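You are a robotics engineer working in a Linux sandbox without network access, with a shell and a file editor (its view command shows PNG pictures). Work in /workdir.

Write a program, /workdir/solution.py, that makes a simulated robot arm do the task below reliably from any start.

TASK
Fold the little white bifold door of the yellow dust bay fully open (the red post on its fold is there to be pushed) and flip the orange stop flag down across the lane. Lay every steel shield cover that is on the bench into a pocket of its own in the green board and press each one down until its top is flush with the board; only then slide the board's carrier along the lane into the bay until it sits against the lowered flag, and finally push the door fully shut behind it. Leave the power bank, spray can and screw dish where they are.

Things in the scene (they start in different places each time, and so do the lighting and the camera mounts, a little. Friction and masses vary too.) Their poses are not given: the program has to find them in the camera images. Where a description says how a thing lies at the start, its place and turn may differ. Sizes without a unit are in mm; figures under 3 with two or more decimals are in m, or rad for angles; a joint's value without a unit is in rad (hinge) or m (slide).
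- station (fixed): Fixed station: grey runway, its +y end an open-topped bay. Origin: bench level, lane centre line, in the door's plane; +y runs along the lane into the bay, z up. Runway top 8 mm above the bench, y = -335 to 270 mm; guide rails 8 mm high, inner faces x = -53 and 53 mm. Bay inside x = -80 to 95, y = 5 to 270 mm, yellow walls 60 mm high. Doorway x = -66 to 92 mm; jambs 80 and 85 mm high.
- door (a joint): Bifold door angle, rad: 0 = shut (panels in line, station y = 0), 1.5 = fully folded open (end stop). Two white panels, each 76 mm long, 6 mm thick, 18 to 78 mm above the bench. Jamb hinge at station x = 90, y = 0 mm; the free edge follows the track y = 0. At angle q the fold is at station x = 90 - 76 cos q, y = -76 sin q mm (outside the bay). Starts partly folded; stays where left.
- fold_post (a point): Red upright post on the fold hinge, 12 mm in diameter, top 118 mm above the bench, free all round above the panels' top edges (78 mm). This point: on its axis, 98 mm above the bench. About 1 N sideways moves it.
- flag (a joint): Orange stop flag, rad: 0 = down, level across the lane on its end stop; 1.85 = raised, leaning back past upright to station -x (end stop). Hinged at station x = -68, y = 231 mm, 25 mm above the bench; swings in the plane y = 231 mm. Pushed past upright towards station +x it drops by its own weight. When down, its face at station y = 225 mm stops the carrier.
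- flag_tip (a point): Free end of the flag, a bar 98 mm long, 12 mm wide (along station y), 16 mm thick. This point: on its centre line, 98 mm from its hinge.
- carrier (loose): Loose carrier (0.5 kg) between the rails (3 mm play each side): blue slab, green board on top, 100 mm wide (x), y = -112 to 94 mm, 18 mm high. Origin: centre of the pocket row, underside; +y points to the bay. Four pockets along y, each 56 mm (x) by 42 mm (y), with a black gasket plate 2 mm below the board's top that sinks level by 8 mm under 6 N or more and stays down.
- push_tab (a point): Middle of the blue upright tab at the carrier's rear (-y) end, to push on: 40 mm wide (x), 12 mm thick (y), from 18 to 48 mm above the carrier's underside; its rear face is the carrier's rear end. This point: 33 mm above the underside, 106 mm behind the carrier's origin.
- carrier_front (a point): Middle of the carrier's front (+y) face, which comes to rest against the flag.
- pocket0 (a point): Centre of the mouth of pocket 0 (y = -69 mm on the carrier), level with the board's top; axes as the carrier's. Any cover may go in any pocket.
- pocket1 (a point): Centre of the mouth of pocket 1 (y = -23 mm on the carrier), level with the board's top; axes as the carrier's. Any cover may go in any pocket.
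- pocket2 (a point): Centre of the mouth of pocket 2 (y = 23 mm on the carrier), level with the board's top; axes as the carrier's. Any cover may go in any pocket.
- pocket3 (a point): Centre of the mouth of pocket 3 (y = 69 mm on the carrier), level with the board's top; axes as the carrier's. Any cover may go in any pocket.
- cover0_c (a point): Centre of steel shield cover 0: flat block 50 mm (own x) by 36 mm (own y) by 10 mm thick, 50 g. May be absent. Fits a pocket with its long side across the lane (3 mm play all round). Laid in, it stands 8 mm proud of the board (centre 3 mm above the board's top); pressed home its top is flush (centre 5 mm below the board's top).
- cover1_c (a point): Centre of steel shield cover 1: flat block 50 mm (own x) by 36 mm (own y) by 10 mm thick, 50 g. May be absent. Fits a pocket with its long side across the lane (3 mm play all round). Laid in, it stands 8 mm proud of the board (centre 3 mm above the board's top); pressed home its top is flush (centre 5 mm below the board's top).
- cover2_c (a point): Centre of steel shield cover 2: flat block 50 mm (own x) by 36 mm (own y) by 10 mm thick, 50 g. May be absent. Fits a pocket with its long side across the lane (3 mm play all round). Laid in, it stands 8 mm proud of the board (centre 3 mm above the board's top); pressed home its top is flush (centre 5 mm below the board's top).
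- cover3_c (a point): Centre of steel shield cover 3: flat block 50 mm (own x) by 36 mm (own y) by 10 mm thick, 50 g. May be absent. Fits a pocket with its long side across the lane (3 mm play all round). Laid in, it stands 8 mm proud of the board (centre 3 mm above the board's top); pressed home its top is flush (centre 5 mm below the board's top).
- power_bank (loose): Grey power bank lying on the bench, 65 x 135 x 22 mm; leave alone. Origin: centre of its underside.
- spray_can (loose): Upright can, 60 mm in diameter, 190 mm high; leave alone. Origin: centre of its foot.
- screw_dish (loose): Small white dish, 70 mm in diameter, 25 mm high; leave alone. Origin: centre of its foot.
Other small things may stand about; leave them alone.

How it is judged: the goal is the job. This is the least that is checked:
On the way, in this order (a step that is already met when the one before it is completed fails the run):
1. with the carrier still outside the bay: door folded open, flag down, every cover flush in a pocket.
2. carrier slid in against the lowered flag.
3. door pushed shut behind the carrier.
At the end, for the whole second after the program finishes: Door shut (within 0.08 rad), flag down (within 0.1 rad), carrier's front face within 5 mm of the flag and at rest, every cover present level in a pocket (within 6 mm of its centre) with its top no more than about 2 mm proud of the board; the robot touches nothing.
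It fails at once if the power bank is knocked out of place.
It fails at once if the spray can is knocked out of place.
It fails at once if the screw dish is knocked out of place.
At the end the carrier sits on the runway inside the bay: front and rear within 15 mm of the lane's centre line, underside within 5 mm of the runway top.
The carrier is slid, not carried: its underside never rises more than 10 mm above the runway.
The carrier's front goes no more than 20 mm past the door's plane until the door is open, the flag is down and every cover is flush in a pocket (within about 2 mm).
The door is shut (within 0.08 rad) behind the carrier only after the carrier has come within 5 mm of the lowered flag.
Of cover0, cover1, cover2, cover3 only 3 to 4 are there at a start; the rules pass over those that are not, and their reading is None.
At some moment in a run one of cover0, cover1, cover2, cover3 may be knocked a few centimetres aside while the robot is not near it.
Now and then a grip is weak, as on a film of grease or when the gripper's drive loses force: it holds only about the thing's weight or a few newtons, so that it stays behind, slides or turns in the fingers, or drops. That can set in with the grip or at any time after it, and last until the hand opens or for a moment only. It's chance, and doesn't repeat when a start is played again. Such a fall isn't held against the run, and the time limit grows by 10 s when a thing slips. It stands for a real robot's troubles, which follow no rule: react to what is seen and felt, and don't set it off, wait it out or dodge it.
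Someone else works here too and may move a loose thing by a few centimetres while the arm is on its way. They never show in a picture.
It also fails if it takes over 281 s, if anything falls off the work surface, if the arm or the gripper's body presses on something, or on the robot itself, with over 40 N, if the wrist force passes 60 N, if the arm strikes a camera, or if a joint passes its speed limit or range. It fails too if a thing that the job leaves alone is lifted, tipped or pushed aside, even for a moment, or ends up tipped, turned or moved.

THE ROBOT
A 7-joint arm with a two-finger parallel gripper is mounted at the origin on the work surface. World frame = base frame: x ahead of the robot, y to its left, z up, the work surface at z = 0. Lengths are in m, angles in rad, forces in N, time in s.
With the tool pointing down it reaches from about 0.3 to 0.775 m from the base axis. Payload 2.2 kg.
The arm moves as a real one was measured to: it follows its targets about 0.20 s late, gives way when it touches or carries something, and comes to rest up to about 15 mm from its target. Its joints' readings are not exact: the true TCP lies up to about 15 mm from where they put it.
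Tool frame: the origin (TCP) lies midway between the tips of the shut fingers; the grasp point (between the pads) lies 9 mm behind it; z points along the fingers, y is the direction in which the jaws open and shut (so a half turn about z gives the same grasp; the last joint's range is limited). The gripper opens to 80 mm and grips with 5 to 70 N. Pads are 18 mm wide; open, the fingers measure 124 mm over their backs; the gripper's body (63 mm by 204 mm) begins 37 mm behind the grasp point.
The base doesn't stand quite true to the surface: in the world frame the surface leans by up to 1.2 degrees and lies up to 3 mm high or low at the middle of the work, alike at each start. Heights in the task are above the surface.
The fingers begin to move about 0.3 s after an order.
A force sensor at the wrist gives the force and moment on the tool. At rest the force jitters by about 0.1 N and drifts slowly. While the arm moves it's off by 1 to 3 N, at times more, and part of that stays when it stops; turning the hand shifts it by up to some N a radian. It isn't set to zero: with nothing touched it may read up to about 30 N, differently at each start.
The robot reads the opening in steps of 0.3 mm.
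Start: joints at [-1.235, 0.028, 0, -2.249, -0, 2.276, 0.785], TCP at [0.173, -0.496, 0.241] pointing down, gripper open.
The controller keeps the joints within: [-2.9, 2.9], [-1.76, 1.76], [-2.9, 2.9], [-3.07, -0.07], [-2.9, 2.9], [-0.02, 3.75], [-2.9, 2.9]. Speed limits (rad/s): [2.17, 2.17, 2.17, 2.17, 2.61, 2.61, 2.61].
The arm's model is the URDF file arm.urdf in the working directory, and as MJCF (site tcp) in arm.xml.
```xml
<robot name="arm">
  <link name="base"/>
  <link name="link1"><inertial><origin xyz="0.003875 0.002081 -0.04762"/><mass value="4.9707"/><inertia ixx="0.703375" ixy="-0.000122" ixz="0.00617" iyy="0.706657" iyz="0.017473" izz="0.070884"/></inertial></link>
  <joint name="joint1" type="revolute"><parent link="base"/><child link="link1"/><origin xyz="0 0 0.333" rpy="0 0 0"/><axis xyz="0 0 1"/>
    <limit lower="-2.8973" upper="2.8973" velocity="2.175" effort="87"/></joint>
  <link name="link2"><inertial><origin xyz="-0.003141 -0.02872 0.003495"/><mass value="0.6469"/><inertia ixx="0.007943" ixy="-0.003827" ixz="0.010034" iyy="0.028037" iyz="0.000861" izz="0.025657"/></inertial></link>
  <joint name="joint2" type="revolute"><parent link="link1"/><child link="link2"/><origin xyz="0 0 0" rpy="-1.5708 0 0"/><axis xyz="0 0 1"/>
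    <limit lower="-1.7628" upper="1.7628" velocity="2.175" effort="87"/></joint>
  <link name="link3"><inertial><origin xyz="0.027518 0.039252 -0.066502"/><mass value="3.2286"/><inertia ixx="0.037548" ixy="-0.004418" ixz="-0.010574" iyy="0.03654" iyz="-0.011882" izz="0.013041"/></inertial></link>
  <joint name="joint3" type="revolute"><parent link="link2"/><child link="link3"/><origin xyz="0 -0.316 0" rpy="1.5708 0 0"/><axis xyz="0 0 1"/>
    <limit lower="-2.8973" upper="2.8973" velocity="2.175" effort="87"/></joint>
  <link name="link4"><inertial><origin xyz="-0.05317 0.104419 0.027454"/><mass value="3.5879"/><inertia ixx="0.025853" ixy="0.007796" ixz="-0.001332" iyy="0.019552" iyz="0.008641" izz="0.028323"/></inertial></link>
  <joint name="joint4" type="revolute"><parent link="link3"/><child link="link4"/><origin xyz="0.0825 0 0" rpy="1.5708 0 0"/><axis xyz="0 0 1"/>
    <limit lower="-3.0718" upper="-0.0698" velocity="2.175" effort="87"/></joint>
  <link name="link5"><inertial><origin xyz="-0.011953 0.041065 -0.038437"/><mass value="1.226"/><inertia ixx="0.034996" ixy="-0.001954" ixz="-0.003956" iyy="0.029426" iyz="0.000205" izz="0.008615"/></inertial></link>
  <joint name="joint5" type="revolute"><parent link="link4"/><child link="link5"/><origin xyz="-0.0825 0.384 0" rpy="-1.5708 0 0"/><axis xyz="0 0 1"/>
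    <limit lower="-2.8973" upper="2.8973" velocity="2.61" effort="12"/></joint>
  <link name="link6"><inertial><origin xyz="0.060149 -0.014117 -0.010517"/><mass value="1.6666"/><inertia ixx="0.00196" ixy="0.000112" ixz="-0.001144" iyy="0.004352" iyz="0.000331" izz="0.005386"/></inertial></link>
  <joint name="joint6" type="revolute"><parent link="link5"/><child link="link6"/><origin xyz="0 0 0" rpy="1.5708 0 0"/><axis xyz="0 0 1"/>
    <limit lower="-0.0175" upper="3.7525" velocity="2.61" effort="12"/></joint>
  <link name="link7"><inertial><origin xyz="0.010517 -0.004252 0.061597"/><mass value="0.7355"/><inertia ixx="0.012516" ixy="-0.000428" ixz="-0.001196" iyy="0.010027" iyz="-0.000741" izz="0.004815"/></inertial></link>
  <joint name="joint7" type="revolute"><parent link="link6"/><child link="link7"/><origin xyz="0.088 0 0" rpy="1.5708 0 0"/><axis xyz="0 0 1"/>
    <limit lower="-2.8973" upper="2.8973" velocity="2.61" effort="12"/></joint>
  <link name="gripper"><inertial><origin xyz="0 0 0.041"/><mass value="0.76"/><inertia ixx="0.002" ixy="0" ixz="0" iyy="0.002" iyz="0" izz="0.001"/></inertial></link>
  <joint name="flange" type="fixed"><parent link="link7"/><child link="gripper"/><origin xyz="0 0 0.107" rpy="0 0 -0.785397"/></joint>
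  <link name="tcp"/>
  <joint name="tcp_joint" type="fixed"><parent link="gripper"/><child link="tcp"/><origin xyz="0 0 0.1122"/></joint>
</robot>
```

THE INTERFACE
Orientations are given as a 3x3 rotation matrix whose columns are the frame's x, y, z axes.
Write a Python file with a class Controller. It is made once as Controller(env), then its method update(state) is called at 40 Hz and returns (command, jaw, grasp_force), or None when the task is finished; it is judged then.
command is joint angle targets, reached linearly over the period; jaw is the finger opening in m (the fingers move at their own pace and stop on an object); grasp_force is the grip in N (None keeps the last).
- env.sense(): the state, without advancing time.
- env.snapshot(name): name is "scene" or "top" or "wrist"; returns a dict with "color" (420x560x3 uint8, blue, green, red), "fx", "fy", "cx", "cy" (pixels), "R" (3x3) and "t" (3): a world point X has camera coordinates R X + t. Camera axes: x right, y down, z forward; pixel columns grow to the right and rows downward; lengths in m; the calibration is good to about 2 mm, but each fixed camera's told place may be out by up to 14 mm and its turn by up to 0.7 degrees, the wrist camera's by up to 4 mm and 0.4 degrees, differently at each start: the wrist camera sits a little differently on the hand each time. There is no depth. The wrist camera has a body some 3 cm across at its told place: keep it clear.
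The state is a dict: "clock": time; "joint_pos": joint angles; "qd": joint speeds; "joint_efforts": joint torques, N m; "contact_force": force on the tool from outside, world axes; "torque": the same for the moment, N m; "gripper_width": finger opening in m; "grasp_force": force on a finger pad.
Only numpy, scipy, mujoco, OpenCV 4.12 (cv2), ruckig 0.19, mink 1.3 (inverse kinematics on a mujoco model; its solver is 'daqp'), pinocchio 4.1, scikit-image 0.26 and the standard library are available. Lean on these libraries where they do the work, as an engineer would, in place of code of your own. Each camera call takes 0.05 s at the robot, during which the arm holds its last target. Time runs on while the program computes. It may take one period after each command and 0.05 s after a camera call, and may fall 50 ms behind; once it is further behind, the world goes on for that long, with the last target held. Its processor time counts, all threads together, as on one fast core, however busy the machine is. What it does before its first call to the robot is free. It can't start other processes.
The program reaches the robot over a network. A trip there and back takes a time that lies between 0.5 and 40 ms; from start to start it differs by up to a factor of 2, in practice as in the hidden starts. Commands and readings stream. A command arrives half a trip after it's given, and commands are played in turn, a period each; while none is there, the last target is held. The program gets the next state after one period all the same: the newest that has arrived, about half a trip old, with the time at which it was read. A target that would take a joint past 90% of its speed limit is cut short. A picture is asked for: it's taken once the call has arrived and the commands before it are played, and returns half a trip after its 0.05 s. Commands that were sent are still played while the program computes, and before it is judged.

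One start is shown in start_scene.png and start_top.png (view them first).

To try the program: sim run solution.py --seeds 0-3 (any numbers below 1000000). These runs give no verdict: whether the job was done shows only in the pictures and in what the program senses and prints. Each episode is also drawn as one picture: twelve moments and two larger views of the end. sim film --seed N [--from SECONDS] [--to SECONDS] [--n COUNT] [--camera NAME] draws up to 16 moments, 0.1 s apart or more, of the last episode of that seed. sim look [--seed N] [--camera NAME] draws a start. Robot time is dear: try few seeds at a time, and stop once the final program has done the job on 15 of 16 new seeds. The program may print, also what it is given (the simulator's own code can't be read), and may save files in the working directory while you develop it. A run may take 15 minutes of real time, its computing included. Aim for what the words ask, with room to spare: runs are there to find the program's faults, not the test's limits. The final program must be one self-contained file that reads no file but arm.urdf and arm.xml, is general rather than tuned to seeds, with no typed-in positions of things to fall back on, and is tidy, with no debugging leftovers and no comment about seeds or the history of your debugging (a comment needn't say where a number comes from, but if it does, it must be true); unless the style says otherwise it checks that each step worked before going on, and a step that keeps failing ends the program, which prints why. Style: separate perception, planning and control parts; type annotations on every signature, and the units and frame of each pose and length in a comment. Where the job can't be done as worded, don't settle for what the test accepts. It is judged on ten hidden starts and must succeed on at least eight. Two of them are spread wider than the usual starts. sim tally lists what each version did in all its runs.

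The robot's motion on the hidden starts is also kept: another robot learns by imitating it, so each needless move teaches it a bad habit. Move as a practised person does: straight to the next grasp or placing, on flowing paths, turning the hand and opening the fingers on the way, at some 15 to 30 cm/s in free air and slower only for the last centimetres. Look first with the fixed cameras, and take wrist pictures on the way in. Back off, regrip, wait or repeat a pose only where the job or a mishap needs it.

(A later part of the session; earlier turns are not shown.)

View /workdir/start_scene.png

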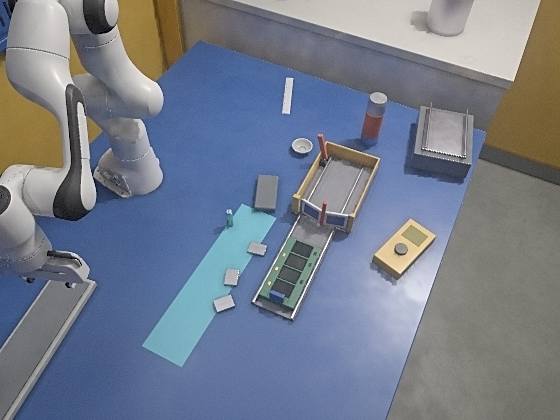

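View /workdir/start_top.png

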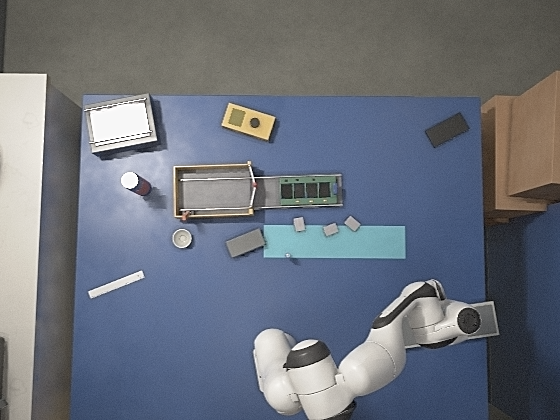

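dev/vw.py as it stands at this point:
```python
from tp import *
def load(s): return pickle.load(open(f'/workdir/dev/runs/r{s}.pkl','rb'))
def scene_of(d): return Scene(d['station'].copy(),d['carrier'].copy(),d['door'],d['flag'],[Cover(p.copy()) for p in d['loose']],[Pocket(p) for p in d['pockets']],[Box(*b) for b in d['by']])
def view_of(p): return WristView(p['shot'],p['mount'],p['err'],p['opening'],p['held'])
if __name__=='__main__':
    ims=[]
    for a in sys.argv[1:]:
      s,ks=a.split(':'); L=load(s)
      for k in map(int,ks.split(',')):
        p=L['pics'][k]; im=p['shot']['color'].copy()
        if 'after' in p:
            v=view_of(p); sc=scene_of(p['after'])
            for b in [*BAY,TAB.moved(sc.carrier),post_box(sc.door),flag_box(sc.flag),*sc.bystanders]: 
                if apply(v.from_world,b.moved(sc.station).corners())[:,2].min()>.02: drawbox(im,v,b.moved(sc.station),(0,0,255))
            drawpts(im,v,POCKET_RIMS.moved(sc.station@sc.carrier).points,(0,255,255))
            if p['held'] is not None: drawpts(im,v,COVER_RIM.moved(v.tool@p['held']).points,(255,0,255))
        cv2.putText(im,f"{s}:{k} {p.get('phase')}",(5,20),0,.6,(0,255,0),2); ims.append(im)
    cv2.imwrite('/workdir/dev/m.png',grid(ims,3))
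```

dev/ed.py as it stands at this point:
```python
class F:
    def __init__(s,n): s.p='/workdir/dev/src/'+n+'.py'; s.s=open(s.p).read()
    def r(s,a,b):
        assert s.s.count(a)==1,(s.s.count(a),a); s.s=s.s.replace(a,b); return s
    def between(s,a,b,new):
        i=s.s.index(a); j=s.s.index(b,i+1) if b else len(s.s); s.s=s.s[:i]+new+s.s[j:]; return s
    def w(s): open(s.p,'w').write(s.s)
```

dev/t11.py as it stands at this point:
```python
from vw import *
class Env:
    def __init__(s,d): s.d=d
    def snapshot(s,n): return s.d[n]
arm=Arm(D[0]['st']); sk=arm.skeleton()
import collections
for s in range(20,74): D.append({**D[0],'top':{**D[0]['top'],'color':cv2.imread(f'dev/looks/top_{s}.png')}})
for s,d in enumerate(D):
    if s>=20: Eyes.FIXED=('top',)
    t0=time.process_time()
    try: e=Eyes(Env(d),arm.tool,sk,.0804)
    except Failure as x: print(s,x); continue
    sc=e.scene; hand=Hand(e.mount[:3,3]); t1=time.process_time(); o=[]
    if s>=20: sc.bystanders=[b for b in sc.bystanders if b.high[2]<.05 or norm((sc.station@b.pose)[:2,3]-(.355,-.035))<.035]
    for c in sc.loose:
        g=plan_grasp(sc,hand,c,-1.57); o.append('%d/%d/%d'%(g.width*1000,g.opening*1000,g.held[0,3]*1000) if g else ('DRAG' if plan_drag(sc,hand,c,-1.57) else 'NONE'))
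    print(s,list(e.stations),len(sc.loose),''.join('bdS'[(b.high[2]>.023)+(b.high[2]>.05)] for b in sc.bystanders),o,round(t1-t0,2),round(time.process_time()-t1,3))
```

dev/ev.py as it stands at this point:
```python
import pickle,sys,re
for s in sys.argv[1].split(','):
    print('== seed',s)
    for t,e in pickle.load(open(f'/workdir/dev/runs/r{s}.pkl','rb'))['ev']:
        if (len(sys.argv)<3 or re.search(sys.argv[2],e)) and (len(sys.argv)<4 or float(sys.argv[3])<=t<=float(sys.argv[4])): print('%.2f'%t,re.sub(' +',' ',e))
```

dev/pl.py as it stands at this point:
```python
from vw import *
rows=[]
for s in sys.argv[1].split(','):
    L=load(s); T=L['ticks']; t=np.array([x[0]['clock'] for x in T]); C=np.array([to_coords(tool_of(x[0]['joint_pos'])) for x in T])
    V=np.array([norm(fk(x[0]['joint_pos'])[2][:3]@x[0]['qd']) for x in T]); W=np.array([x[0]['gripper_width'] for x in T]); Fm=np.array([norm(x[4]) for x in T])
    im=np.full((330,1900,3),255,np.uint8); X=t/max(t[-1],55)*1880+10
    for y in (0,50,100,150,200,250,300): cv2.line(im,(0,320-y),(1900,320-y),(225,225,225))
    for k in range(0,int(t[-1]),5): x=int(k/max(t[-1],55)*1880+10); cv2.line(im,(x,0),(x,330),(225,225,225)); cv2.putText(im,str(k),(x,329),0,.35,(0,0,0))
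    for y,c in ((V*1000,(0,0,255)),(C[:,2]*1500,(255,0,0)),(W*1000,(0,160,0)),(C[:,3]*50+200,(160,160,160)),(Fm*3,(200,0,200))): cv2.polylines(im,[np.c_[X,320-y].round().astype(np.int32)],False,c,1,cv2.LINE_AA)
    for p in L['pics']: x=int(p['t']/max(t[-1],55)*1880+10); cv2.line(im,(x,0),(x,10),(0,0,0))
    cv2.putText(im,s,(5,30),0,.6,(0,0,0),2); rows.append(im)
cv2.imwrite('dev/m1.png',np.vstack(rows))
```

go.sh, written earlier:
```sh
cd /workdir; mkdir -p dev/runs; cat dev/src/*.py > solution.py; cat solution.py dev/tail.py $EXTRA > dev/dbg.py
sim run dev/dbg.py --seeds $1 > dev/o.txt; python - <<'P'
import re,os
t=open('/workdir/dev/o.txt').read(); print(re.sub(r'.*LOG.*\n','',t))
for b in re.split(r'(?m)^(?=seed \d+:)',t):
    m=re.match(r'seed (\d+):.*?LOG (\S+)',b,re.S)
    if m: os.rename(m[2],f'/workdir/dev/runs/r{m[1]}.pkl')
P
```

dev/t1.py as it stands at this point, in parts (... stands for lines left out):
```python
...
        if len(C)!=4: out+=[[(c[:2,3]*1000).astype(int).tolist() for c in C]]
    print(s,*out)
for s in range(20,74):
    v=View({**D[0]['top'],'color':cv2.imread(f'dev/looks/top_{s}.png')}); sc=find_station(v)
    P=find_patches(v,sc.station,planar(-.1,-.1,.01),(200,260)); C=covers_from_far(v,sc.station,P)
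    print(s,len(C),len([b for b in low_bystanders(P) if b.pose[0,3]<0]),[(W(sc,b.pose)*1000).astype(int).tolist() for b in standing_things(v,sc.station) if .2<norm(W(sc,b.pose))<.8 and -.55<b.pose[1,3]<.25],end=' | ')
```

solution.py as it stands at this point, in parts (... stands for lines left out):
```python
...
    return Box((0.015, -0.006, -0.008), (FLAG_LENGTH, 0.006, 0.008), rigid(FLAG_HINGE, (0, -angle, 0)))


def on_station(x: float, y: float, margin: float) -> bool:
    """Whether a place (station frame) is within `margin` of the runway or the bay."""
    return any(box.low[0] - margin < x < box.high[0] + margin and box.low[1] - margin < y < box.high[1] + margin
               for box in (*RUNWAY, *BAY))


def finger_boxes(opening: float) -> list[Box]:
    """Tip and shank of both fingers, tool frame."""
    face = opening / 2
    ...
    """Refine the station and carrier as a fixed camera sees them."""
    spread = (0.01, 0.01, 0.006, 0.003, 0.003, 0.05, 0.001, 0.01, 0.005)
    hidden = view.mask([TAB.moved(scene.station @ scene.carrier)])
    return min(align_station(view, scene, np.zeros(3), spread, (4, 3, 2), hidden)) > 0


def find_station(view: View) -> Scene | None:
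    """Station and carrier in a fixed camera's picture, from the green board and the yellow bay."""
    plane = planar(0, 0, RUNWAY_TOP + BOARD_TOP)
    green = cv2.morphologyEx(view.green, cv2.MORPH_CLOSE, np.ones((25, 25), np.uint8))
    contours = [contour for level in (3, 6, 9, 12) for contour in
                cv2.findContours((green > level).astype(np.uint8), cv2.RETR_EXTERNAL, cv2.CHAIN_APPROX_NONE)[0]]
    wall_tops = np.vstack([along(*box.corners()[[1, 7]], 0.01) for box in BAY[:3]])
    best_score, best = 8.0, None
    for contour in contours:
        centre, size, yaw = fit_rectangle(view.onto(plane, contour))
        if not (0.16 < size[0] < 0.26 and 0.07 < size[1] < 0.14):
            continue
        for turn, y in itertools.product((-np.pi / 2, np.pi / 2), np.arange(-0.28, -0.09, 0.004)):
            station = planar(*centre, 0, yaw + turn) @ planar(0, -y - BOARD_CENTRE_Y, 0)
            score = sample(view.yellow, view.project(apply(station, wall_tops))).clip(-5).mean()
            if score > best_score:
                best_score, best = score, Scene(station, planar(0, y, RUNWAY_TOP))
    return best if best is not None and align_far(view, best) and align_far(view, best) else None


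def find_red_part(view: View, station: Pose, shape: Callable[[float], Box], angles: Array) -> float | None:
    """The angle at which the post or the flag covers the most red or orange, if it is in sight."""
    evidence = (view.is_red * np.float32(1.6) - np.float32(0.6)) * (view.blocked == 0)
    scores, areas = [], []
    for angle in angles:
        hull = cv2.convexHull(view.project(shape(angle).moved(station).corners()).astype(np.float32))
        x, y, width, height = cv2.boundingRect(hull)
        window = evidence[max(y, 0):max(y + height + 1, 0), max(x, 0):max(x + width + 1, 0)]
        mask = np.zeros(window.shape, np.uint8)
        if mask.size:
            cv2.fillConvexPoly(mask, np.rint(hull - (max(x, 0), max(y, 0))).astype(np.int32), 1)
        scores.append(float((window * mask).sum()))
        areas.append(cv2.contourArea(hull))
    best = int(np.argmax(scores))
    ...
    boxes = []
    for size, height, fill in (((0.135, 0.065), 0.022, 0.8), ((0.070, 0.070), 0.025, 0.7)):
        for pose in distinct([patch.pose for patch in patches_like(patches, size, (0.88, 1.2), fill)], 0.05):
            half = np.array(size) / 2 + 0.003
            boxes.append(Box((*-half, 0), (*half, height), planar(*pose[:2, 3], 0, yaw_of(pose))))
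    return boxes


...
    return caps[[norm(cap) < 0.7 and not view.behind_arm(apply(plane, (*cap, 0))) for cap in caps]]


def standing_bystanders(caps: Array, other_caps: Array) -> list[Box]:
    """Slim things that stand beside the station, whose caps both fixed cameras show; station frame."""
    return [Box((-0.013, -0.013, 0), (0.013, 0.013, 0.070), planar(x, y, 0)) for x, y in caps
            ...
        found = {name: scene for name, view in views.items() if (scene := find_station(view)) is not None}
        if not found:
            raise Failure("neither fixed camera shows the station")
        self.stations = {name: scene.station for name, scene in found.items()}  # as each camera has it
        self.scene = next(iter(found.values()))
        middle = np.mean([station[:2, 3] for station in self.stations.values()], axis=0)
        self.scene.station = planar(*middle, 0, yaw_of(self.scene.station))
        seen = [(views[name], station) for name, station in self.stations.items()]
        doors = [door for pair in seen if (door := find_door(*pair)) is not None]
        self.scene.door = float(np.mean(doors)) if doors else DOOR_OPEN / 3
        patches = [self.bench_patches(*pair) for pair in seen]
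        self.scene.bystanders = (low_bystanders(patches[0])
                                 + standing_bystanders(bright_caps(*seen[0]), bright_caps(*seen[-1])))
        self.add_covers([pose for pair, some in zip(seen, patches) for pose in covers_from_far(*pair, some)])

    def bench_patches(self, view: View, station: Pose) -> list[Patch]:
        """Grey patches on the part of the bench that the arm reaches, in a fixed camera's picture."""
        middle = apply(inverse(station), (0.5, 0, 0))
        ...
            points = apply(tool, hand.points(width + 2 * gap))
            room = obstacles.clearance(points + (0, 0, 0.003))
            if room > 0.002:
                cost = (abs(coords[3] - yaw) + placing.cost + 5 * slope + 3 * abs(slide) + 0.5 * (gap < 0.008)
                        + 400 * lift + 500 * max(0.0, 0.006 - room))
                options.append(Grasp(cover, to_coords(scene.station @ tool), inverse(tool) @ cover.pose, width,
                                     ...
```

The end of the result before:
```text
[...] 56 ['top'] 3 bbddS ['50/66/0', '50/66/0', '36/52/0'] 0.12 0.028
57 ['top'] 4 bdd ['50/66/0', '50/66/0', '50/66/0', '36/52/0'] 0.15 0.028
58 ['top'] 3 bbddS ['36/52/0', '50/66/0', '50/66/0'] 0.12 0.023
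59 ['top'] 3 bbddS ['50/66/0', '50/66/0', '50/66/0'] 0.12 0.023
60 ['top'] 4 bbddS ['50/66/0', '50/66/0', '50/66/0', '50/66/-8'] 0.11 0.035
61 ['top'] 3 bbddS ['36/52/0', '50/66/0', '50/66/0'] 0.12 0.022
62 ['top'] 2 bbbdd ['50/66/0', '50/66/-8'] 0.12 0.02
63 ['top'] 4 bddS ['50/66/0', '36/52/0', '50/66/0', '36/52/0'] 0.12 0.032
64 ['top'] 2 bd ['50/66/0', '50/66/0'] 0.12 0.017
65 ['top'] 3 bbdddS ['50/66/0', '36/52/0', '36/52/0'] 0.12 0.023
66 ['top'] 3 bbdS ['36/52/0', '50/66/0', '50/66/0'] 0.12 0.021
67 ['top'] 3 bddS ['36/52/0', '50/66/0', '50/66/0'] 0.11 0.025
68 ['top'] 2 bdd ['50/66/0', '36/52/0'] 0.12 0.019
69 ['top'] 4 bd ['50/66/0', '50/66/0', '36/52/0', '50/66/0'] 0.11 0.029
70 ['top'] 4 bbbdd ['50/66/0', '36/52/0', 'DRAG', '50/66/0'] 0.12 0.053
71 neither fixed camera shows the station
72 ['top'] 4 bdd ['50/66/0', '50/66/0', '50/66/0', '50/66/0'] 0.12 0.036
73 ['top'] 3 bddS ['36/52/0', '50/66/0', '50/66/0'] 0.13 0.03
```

```bash
cd /workdir; cat > dev/t12.py <<'E'
from vw import *
class Env:
    def __init__(s,d): s.d=d
    def snapshot(s,n): return s.d[n]
arm=Arm(D[0]['st']); sk=arm.skeleton(); ims=[]
for s in map(int,sys.argv[1].split(',')):
    d=D[s] if s<20 else {**D[0],'top':{**D[0]['top'],'color':cv2.imread(f'dev/looks/top_{s}.png')}}
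    Eyes.FIXED=('top',) if s>=20 else ('top','scene'); v=View(d['top']); off=(170,140); im=cv2.resize(v.image[140:310,170:430],None,fx=2.4,fy=2.4,interpolation=cv2.INTER_CUBIC)
    try:
      e=Eyes(Env(d),arm.tool,sk,.0804); sc=e.scene; hand=Hand(e.mount[:3,3]); st=e.stations['top']
      for b in sc.bystanders: drawbox(im,v,b.moved(st),(0,255,255),2.4,off)
      for c in sc.loose: drawbox(im,v,COVER.moved(st@c.pose),(0,255,0) if plan_grasp(sc,hand,c,-1.57) else (0,0,255),2.4,off)
    except Failure: pass
    cv2.putText(im,str(s),(5,20),0,.6,(0,255,0),2); ims.append(im)
cv2.imwrite('dev/m.png',grid(ims,3))
E
python dev/t12.py 0,9,10,17,30,32,42,70,4,7,37,44,52,28,71
```

View /workdir/dev/m.png

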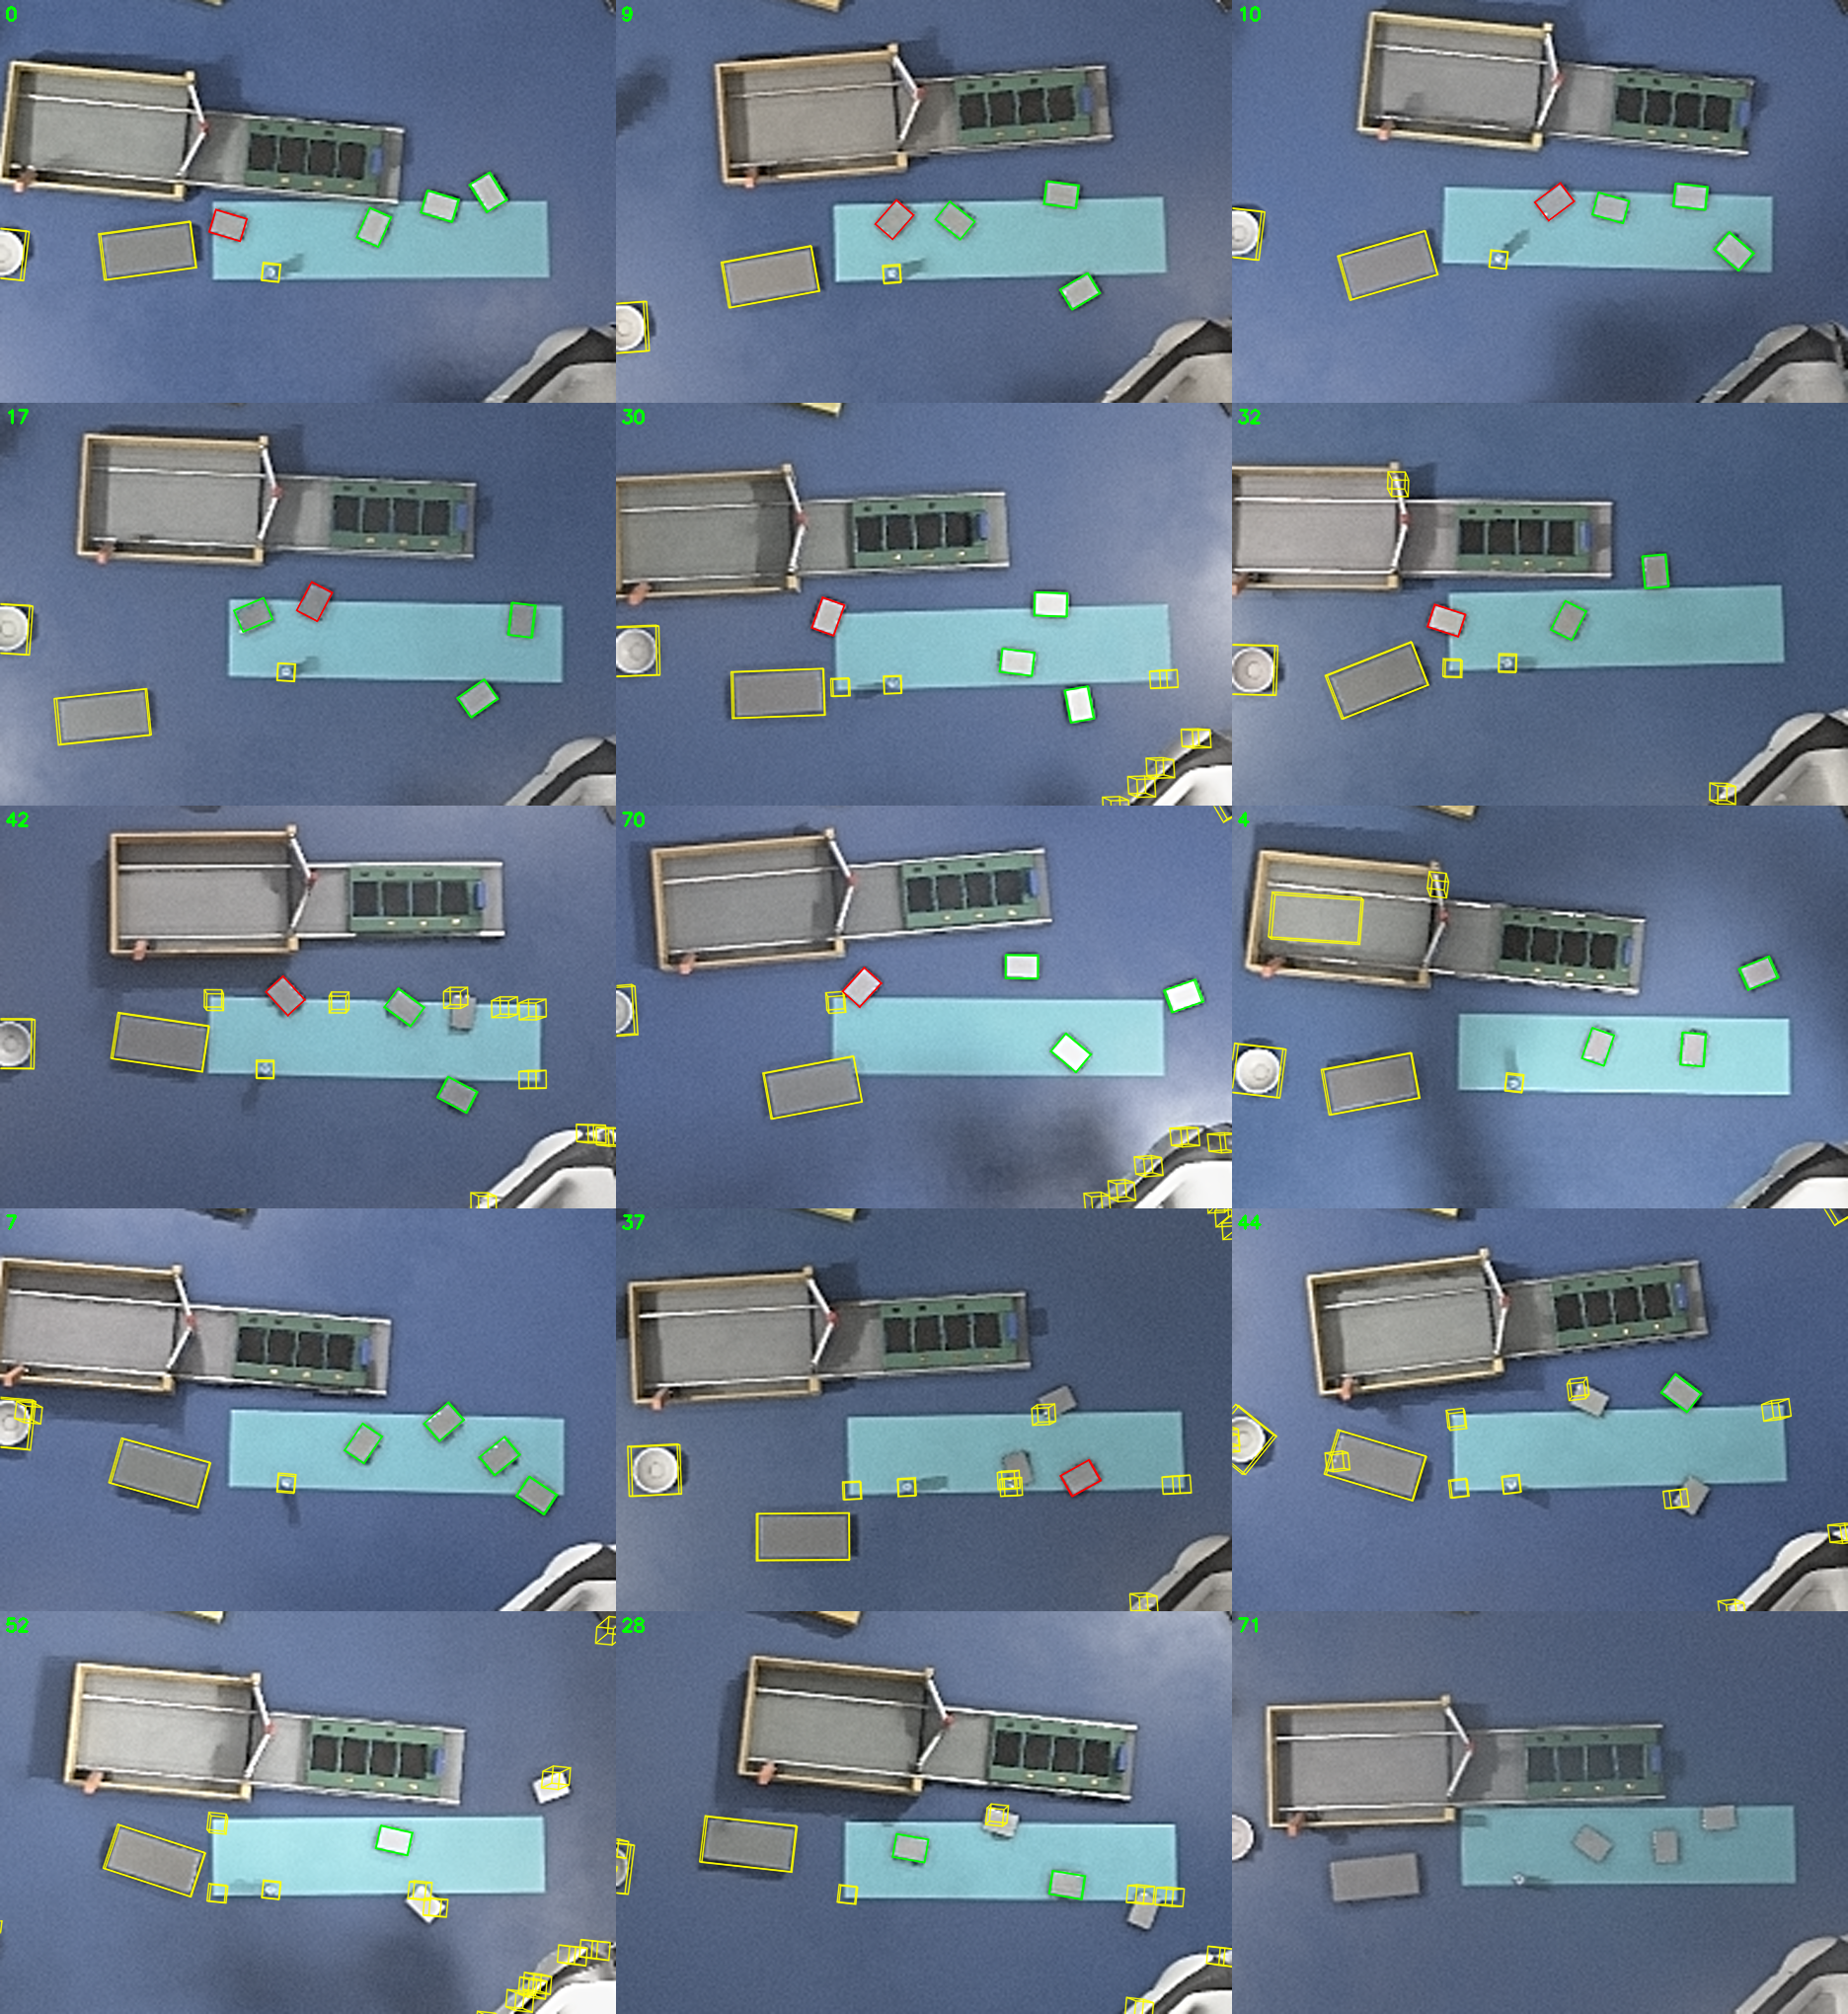

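```bash
cd /workdir; cat > dev/e3.py <<'E'
from ed import F
f=F('1_head')
f.between("def on_station","def finger_boxes",'''def on_station(x: float, y: float, margin: float) -> bool:
    """Whether a place (station frame) is within `margin` of the runway or the bay."""
    return any(low[0] - margin < x < high[0] + margin and low[1] - margin < y < high[1] + margin
               for low, high in ((RUNWAY[0].low, RUNWAY[0].high), (BAY[0].low, BAY[1].high)))


''').w()
f=F('2_perc')
f.between("def find_station","def find_red_part",'''def find_station(view: View) -> Scene | None:
    """Station and carrier in a fixed camera's picture, from the green board and the yellow bay."""
    plane = planar(0, 0, RUNWAY_TOP + BOARD_TOP)
    green = cv2.morphologyEx(view.green, cv2.MORPH_CLOSE, np.ones((25, 25), np.uint8))
    contours = [contour for level in (0, 2, 4, 6, 9, 12) for contour in
                cv2.findContours((green > level).astype(np.uint8), cv2.RETR_EXTERNAL, cv2.CHAIN_APPROX_NONE)[0]]
    wall_tops = np.vstack([along(*box.corners()[[1, 7]], 0.01) for box in BAY[:3]])
    places = np.arange(-0.28, -0.09, 0.004)  # of the carrier, station y
    guesses = []
    for contour in contours:
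        centre, size, yaw = fit_rectangle(view.onto(plane, contour))
        if 0.16 < size[0] < 0.26 and 0.07 < size[1] < 0.14:
            for turn in (-np.pi / 2, np.pi / 2):
                carrier = planar(*centre, 0, yaw + turn) @ planar(0, -BOARD_CENTRE_Y, 0)
                walls = apply(carrier, wall_tops - np.outer(places, (0, 1, 0))[:, None])
                scores = sample(view.yellow, view.project(walls)).clip(-5).mean(axis=1)
                y = places[np.argmax(scores)]
                guesses.append((scores.max(), Scene(carrier @ planar(0, -y, 0), planar(0, y, RUNWAY_TOP))))
    for score, scene in sorted(guesses, key=lambda guess: -guess[0])[:3]:
        if score > 3 and align_far(view, scene):
            return scene
    return None


def find_station_near(view: View, guess: Scene) -> Scene | None:
    """Station and carrier in a fixed camera's picture, starting from where the other camera has them."""
    shift = board_shift(view, guess.station @ guess.carrier, view.blocked, (30, 30))
    scene = Scene(guess.station @ planar(*((0, 0) if shift is None else shift), 0), guess.carrier)
    return scene if align_far(view, scene) else None


''')
f.r("    return min(align_station(view, scene, np.zeros(3), spread, (4, 3, 2), hidden)) > 0","    return all(min(align_station(view, scene, np.zeros(3), spread, radii, hidden)) > 0 for radii in ((6, 4, 2), (3, 2)))")
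f.r('''        self.stations = {name: scene.station for name, scene in found.items()}  # as each camera has it
        self.scene = next(iter(found.values()))
''','''        self.scene = next(iter(found.values()))
        found = {name: found.get(name) or find_station_near(view, self.scene) for name, view in views.items()}
        self.stations = {name: scene.station for name, scene in found.items() if scene}  # as each camera has it
''')
f.between("        self.scene.bystanders = (low","    def bench_patches",'''        self.scene.bystanders = low_bystanders(patches[0])
        self.add_covers([pose for pair, some in zip(seen, patches) for pose in covers_from_far(*pair, some)])
        self.scene.bystanders += standing_bystanders(bright_caps(*seen[0]), bright_caps(*seen[-1]), self.scene.loose)

''')
f.r("other_caps: Array) ->","other_caps: Array, covers: Sequence[Cover]) ->").r("< 0.016)]","< 0.016)\n            and all(norm(cover.pose[:2, 3] - (x, y)) > 0.036 for cover in covers)]")
f.r("            half = np.array(size) / 2 + 0.003\n            boxes.append(","            half = np.array(size) / 2 + 0.003\n            if not on_station(*pose[:2, 3], 0):\n                boxes.append(")
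f.w()
f=F('3_plan')
f.r("+ 0.5 * (gap < 0.008)","+ 0.5 * (gap < 0.008) + 2 * (width < length)")
f.w()
E
PYTHONPATH=dev python dev/e3.py; python dev/t11.py | awk '{printf "%s:%s%s%s ", $1,$2,$3,($1<20?$4" "$5:"")}'; echo; bash dev/go.sh 0,9,17; python dev/ev.py 0,9,17 'grip|seated|pressed|drag|door|flag|feel True.*station \[ *-?[0-9]{1,2}\.'; python dev/pl.py 0,9,17
```

View /workdir/dev/m1.png

```text
0:['top','scene']4 bbddS 1:['top','scene']4 bbddS 2:['top','scene']4 bddS 3:['top','scene']4 bbddS 4:['top','scene']3 bbddSS 5:['top','scene']4 bdd 6:['top','scene']3 bbddSS 7:['top','scene']4 bddSSS 8:['top','scene']4 bddSS 9:['top','scene']4 bddS 10:['top','scene']4 bddS 11:['top','scene']4 bbdS 12:['top','scene']3 bddS 13:['top','scene']4 bddS 14:['top','scene']4 bbddSS 15:['top','scene']4 bddS 16:['top','scene']4 bbddS 17:['top','scene']4 bddS 18:['top','scene']4 bddSS 19:['top','scene']3 bbdd 20:['top']4 21:['top']4 22:['top']4 23:['top']4 24:['top']3 25:['top']3 26:['top']3 27:['top']4 28:['top']4 29:['top']3 30:['top']4 31:['top']3 32:['top']3 33:['top']3 34:['top']4 35:['top']4 36:['top']4 37:['top']2 38:['top']4 39:['top']3 40:['top']3 41:['top']3 42:['top']4 43:['top']4 44:['top']3 45:['top']3 46:['top']3 47:['top']4 48:['top']3 49:['top']4 50:['top']3 51:['top']3 52:['top']3 53:['top']4 54:['top']4 55:['top']4 56:['top']3 57:['top']4 58:['top']3 59:['top']3 60:['top']4 61:['top']3 62:['top']3 63:['top']4 64:['top']3 65:['top']3 66:['top']3 67:['top']3 68:['top']3 69:['top']4 70:['top']4 71:['top']3 72:['top']4 73:['top']3 
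seed 0: ran (65.92 s, 0.19 s of it while the program computed)
  peaks (forces smoothed over 0.04 s; joint_speed as a share of its limit): {'wrist_N': 13.29, 'joint_speed': 0.72}; upsets: ['cover0 knocked at 49.5 s']
  printed:
    8.8 trying again: the pocket is empty
    34.6 trying again: no room for the hand round the cover
    59.4 trying again: the carrier is not against the flag
    61.4 trying again: the carrier is not against the flag
    63.7 trying again: the carrier is not against the flag
    64.5 stopped: the carrier is not against the flag
seed 9: ran (37.92 s, 0.11 s of it while the program computed)
  peaks (forces smoothed over 0.04 s; joint_speed as a share of its limit): {'wrist_N': 12.89, 'joint_speed': 0.65}; upsets: ['cover0 was moved 22 mm at 1.1 s']
  printed:
    20.9 trying again: the cover slipped out of the fingers
    35.7 trying again: no room for the hand round the cover
    36.6 stopped: the hand has no room to reach the remaining covers
seed 17: ran (31.63 s, 0.12 s of it while the program computed)
  peaks (forces smoothed over 0.04 s; joint_speed as a share of its limit): {'wrist_N': 12.18, 'joint_speed': 0.59}
  printed:
    15.8 trying again: the cover missed its pocket
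    17.0 trying again: the cover missed its pocket
    18.3 trying again: the cover missed its pocket
    19.5 trying again: the cover missed its pocket
    20.7 trying again: the cover missed its pocket
    21.9 trying again: the cover missed its pocket
    23.1 trying again: the cover missed its pocket
    24.3 trying again: the cover missed its pocket
    25.5 trying again: the cover missed its pocket
    26.7 trying again: the cover missed its pocket
    27.9 trying again: the cover missed its pocket
    29.1 trying again: the cover missed its pocket
    30.3 stopped: too many mishaps with the covers, the last: the cover missed its pocket
seed 0 drawn, picture: /workdir/pics/film_28_0.png
seed 9 drawn, picture: /workdir/pics/film_28_9.png
seed 17 drawn, picture: /workdir/pics/film_28_17.png
3 run

== seed 0
3.23 feel True force [-0.4 0.1 3.5] station [ -23.5 -473.6 -0.5] left [-0.3 0.2 -5. ]
3.75  grip 50 66 ground -0.9
7.35  seated 3 None [0, 38, 49, 179] [False, False, False, True]
14.88  grip 36 52 ground 0.4
17.64 feel True force [-2.4 -0.2 4.2] station [ 11.4 -163.2 31.7] left [ 1.4 -0.3 -4.6]
18.37  seated 2 [-0.9 0.1 8.1][ 0. 0.2 -0.3] [71, 72, 192, 255] [False, False, True, True]
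19.69  pressed [ 0.6 22.9 0.7]
22.44 feel True force [-1.2 -0.1 3.6] station [ -0.7 -119.1 26.7] left [-1. 0.4 -4.8]
22.97  grip 50 66 ground 0.8
25.02  seated 3 None [0, 41, 130, 179] [False, False, True, True]
26.38  pressed [-0.5 68.9 0.5]
28.80 feel True force [-3.4 1.8 8.7] station [ -97.4 -300.1 1.1] left [ 0.2 -0.1 -5.3]
29.32  grip 36 52 ground 1.8
32.18  seated 1 [-1.2 -0.2 8.1][ 0. 0.2 -0.2] [27, 127, 246, 254] [False, True, True, True]
33.33  pressed [ -0.7 -22.9 0.7]
35.49 > drag_free [] [ 468.9 -303.4 83.7]
37.42 feel True force [-0.7 0.5 6.2] station [ -55. -397.9 10.6] left [-0.6 0.6 -6.4]
40.87 feel True force [-3.3 2.7 6.5] station [ -88.6 -370.6 1.1] left [ 0.2 0.1 -5.4]
41.39  grip 50 66 ground 1.3
45.12  seated 0 None [167, 182, 0, 0] [True, True, False, False]
46.45  pressed [ -0.6 -69.3 -2.2]
46.65  pressed [ -0.5 -69.3 -2.1]
46.75 > lower_flag [] [ 528.7 -162.8 29. ]
48.33  door None
48.92  door None
50.00 > swing_door [1] [508.7 339. 112.3]
50.55  door None
50.90  door None
52.98 feel True force [-5.1 -0.3 3. ] station [ 67.9 -75.7 93.6] left [ 6.5 -0.8 -0.5]
53.23  door None
53.23  flag top 0.04752362243705173
53.88  door None
54.48  door None
59.36 !! trying again: the carrier is not against the flag
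60.16  door 1.489109808425995
60.41  door None
61.42 !! trying again: the carrier is not against the flag
62.34  door None
62.59  door None
63.67 !! trying again: the carrier is not against the flag
64.54 !! stopped: the carrier is not against the flag
== seed 9
3.79  grip 50 66 ground 0.4
7.57  seated 3 [1.4 0.6 8. ][-0. -0. -0.3] [0, 43, 59, 215] [False, False, False, True]
8.67  pressed [-0. 69.6 0.2]
8.87  pressed [ 0.1 69.5 0.3]
12.33  grip 50 66 ground 0.3
15.90  seated 0 [-0.2 0.6 8. ][-0. 0. 0.2] [214, 84, 0, 0] [True, False, False, False]
17.00  pressed [ -0.7 -68.5 -0.1]
17.05  pressed [ -0.5 -68.6 -0.1]
17.25  pressed [ -0.5 -68.7 -0. ]
20.48  grip 50 66 ground -1.0
23.93  grip 50 66 ground -1.0
28.08  seated 2 [1.3 1.1 8. ][ 0. -0.1 0.4] [148, 57, 213, 205] [True, False, True, True]
29.28  pressed [-0.1 23.2 0.3]
29.41 > drag_free [] [ 610.8 -217.1 29.8]
36.62 > drag_free [] [436.7 -46.4 87.4]
== seed 17
3.38  grip 50 66 ground -1.1
7.16  seated 3 [ 1. -1.1 8. ][-0.1 0. -0.9] [0, 44, 50, 178] [False, False, False, True]
8.38  pressed [ 0.1 69.3 0.6]
12.23  grip 50 66 ground -0.5
15.82  seated 0 [ 1.1 -6.4 8. ][ 0. -0. 0.1] [185, 87, 0, 0] [True, False, False, False]
17.04  seated 0 [ 1.4 -4.7 7.9][-0.1 0. -0.3] [184, 87, 87, 0] [True, False, False, False]
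18.27  seated 0 [ 1.4 -4.7 7.9][-0.2 0. -0.4] [184, 86, 86, 0] [True, False, False, False]
19.47  seated 0 [ 1.4 -4.8 7.9][-0.1 0. -0.3] [183, 86, 86, 0] [True, False, False, False]
20.67  seated 0 [ 1.4 -4.8 7.9][-0.1 0. -0.4] [183, 86, 87, 0] [True, False, False, False]
21.87  seated 0 [ 1.4 -4.7 7.9][-0.1 0. -0.4] [183, 85, 87, 0] [True, False, False, False]
23.07  seated 0 [ 1.4 -4.8 7.9][-0.1 0. -0.4] [184, 86, 86, 0] [True, False, False, False]
24.27  seated 0 [ 1.4 -4.7 7.9][-0.1 0. -0.4] [184, 86, 87, 0] [True, False, False, False]
25.48  seated 0 [ 1.4 -4.7 7.9][-0.1 0. -0.4] [183, 87, 87, 0] [True, False, False, False]
26.68  seated 0 [ 1.4 -4.7 7.9][-0.1 0. -0.4] [184, 87, 87, 0] [True, False, False, False]
27.88  seated 0 [ 1.4 -4.7 7.9][-0.1 0. -0.4] [183, 86, 86, 0] [True, False, False, False]
29.08  seated 0 [ 1.4 -4.8 7.9][-0.1 0. -0.3] [184, 86, 87, 0] [True, False, False, False]
30.28  seated 0 [ 1.4 -4.7 7.9][-0.1 0. -0.4] [184, 86, 86, 0] [True, False, False, False]
```

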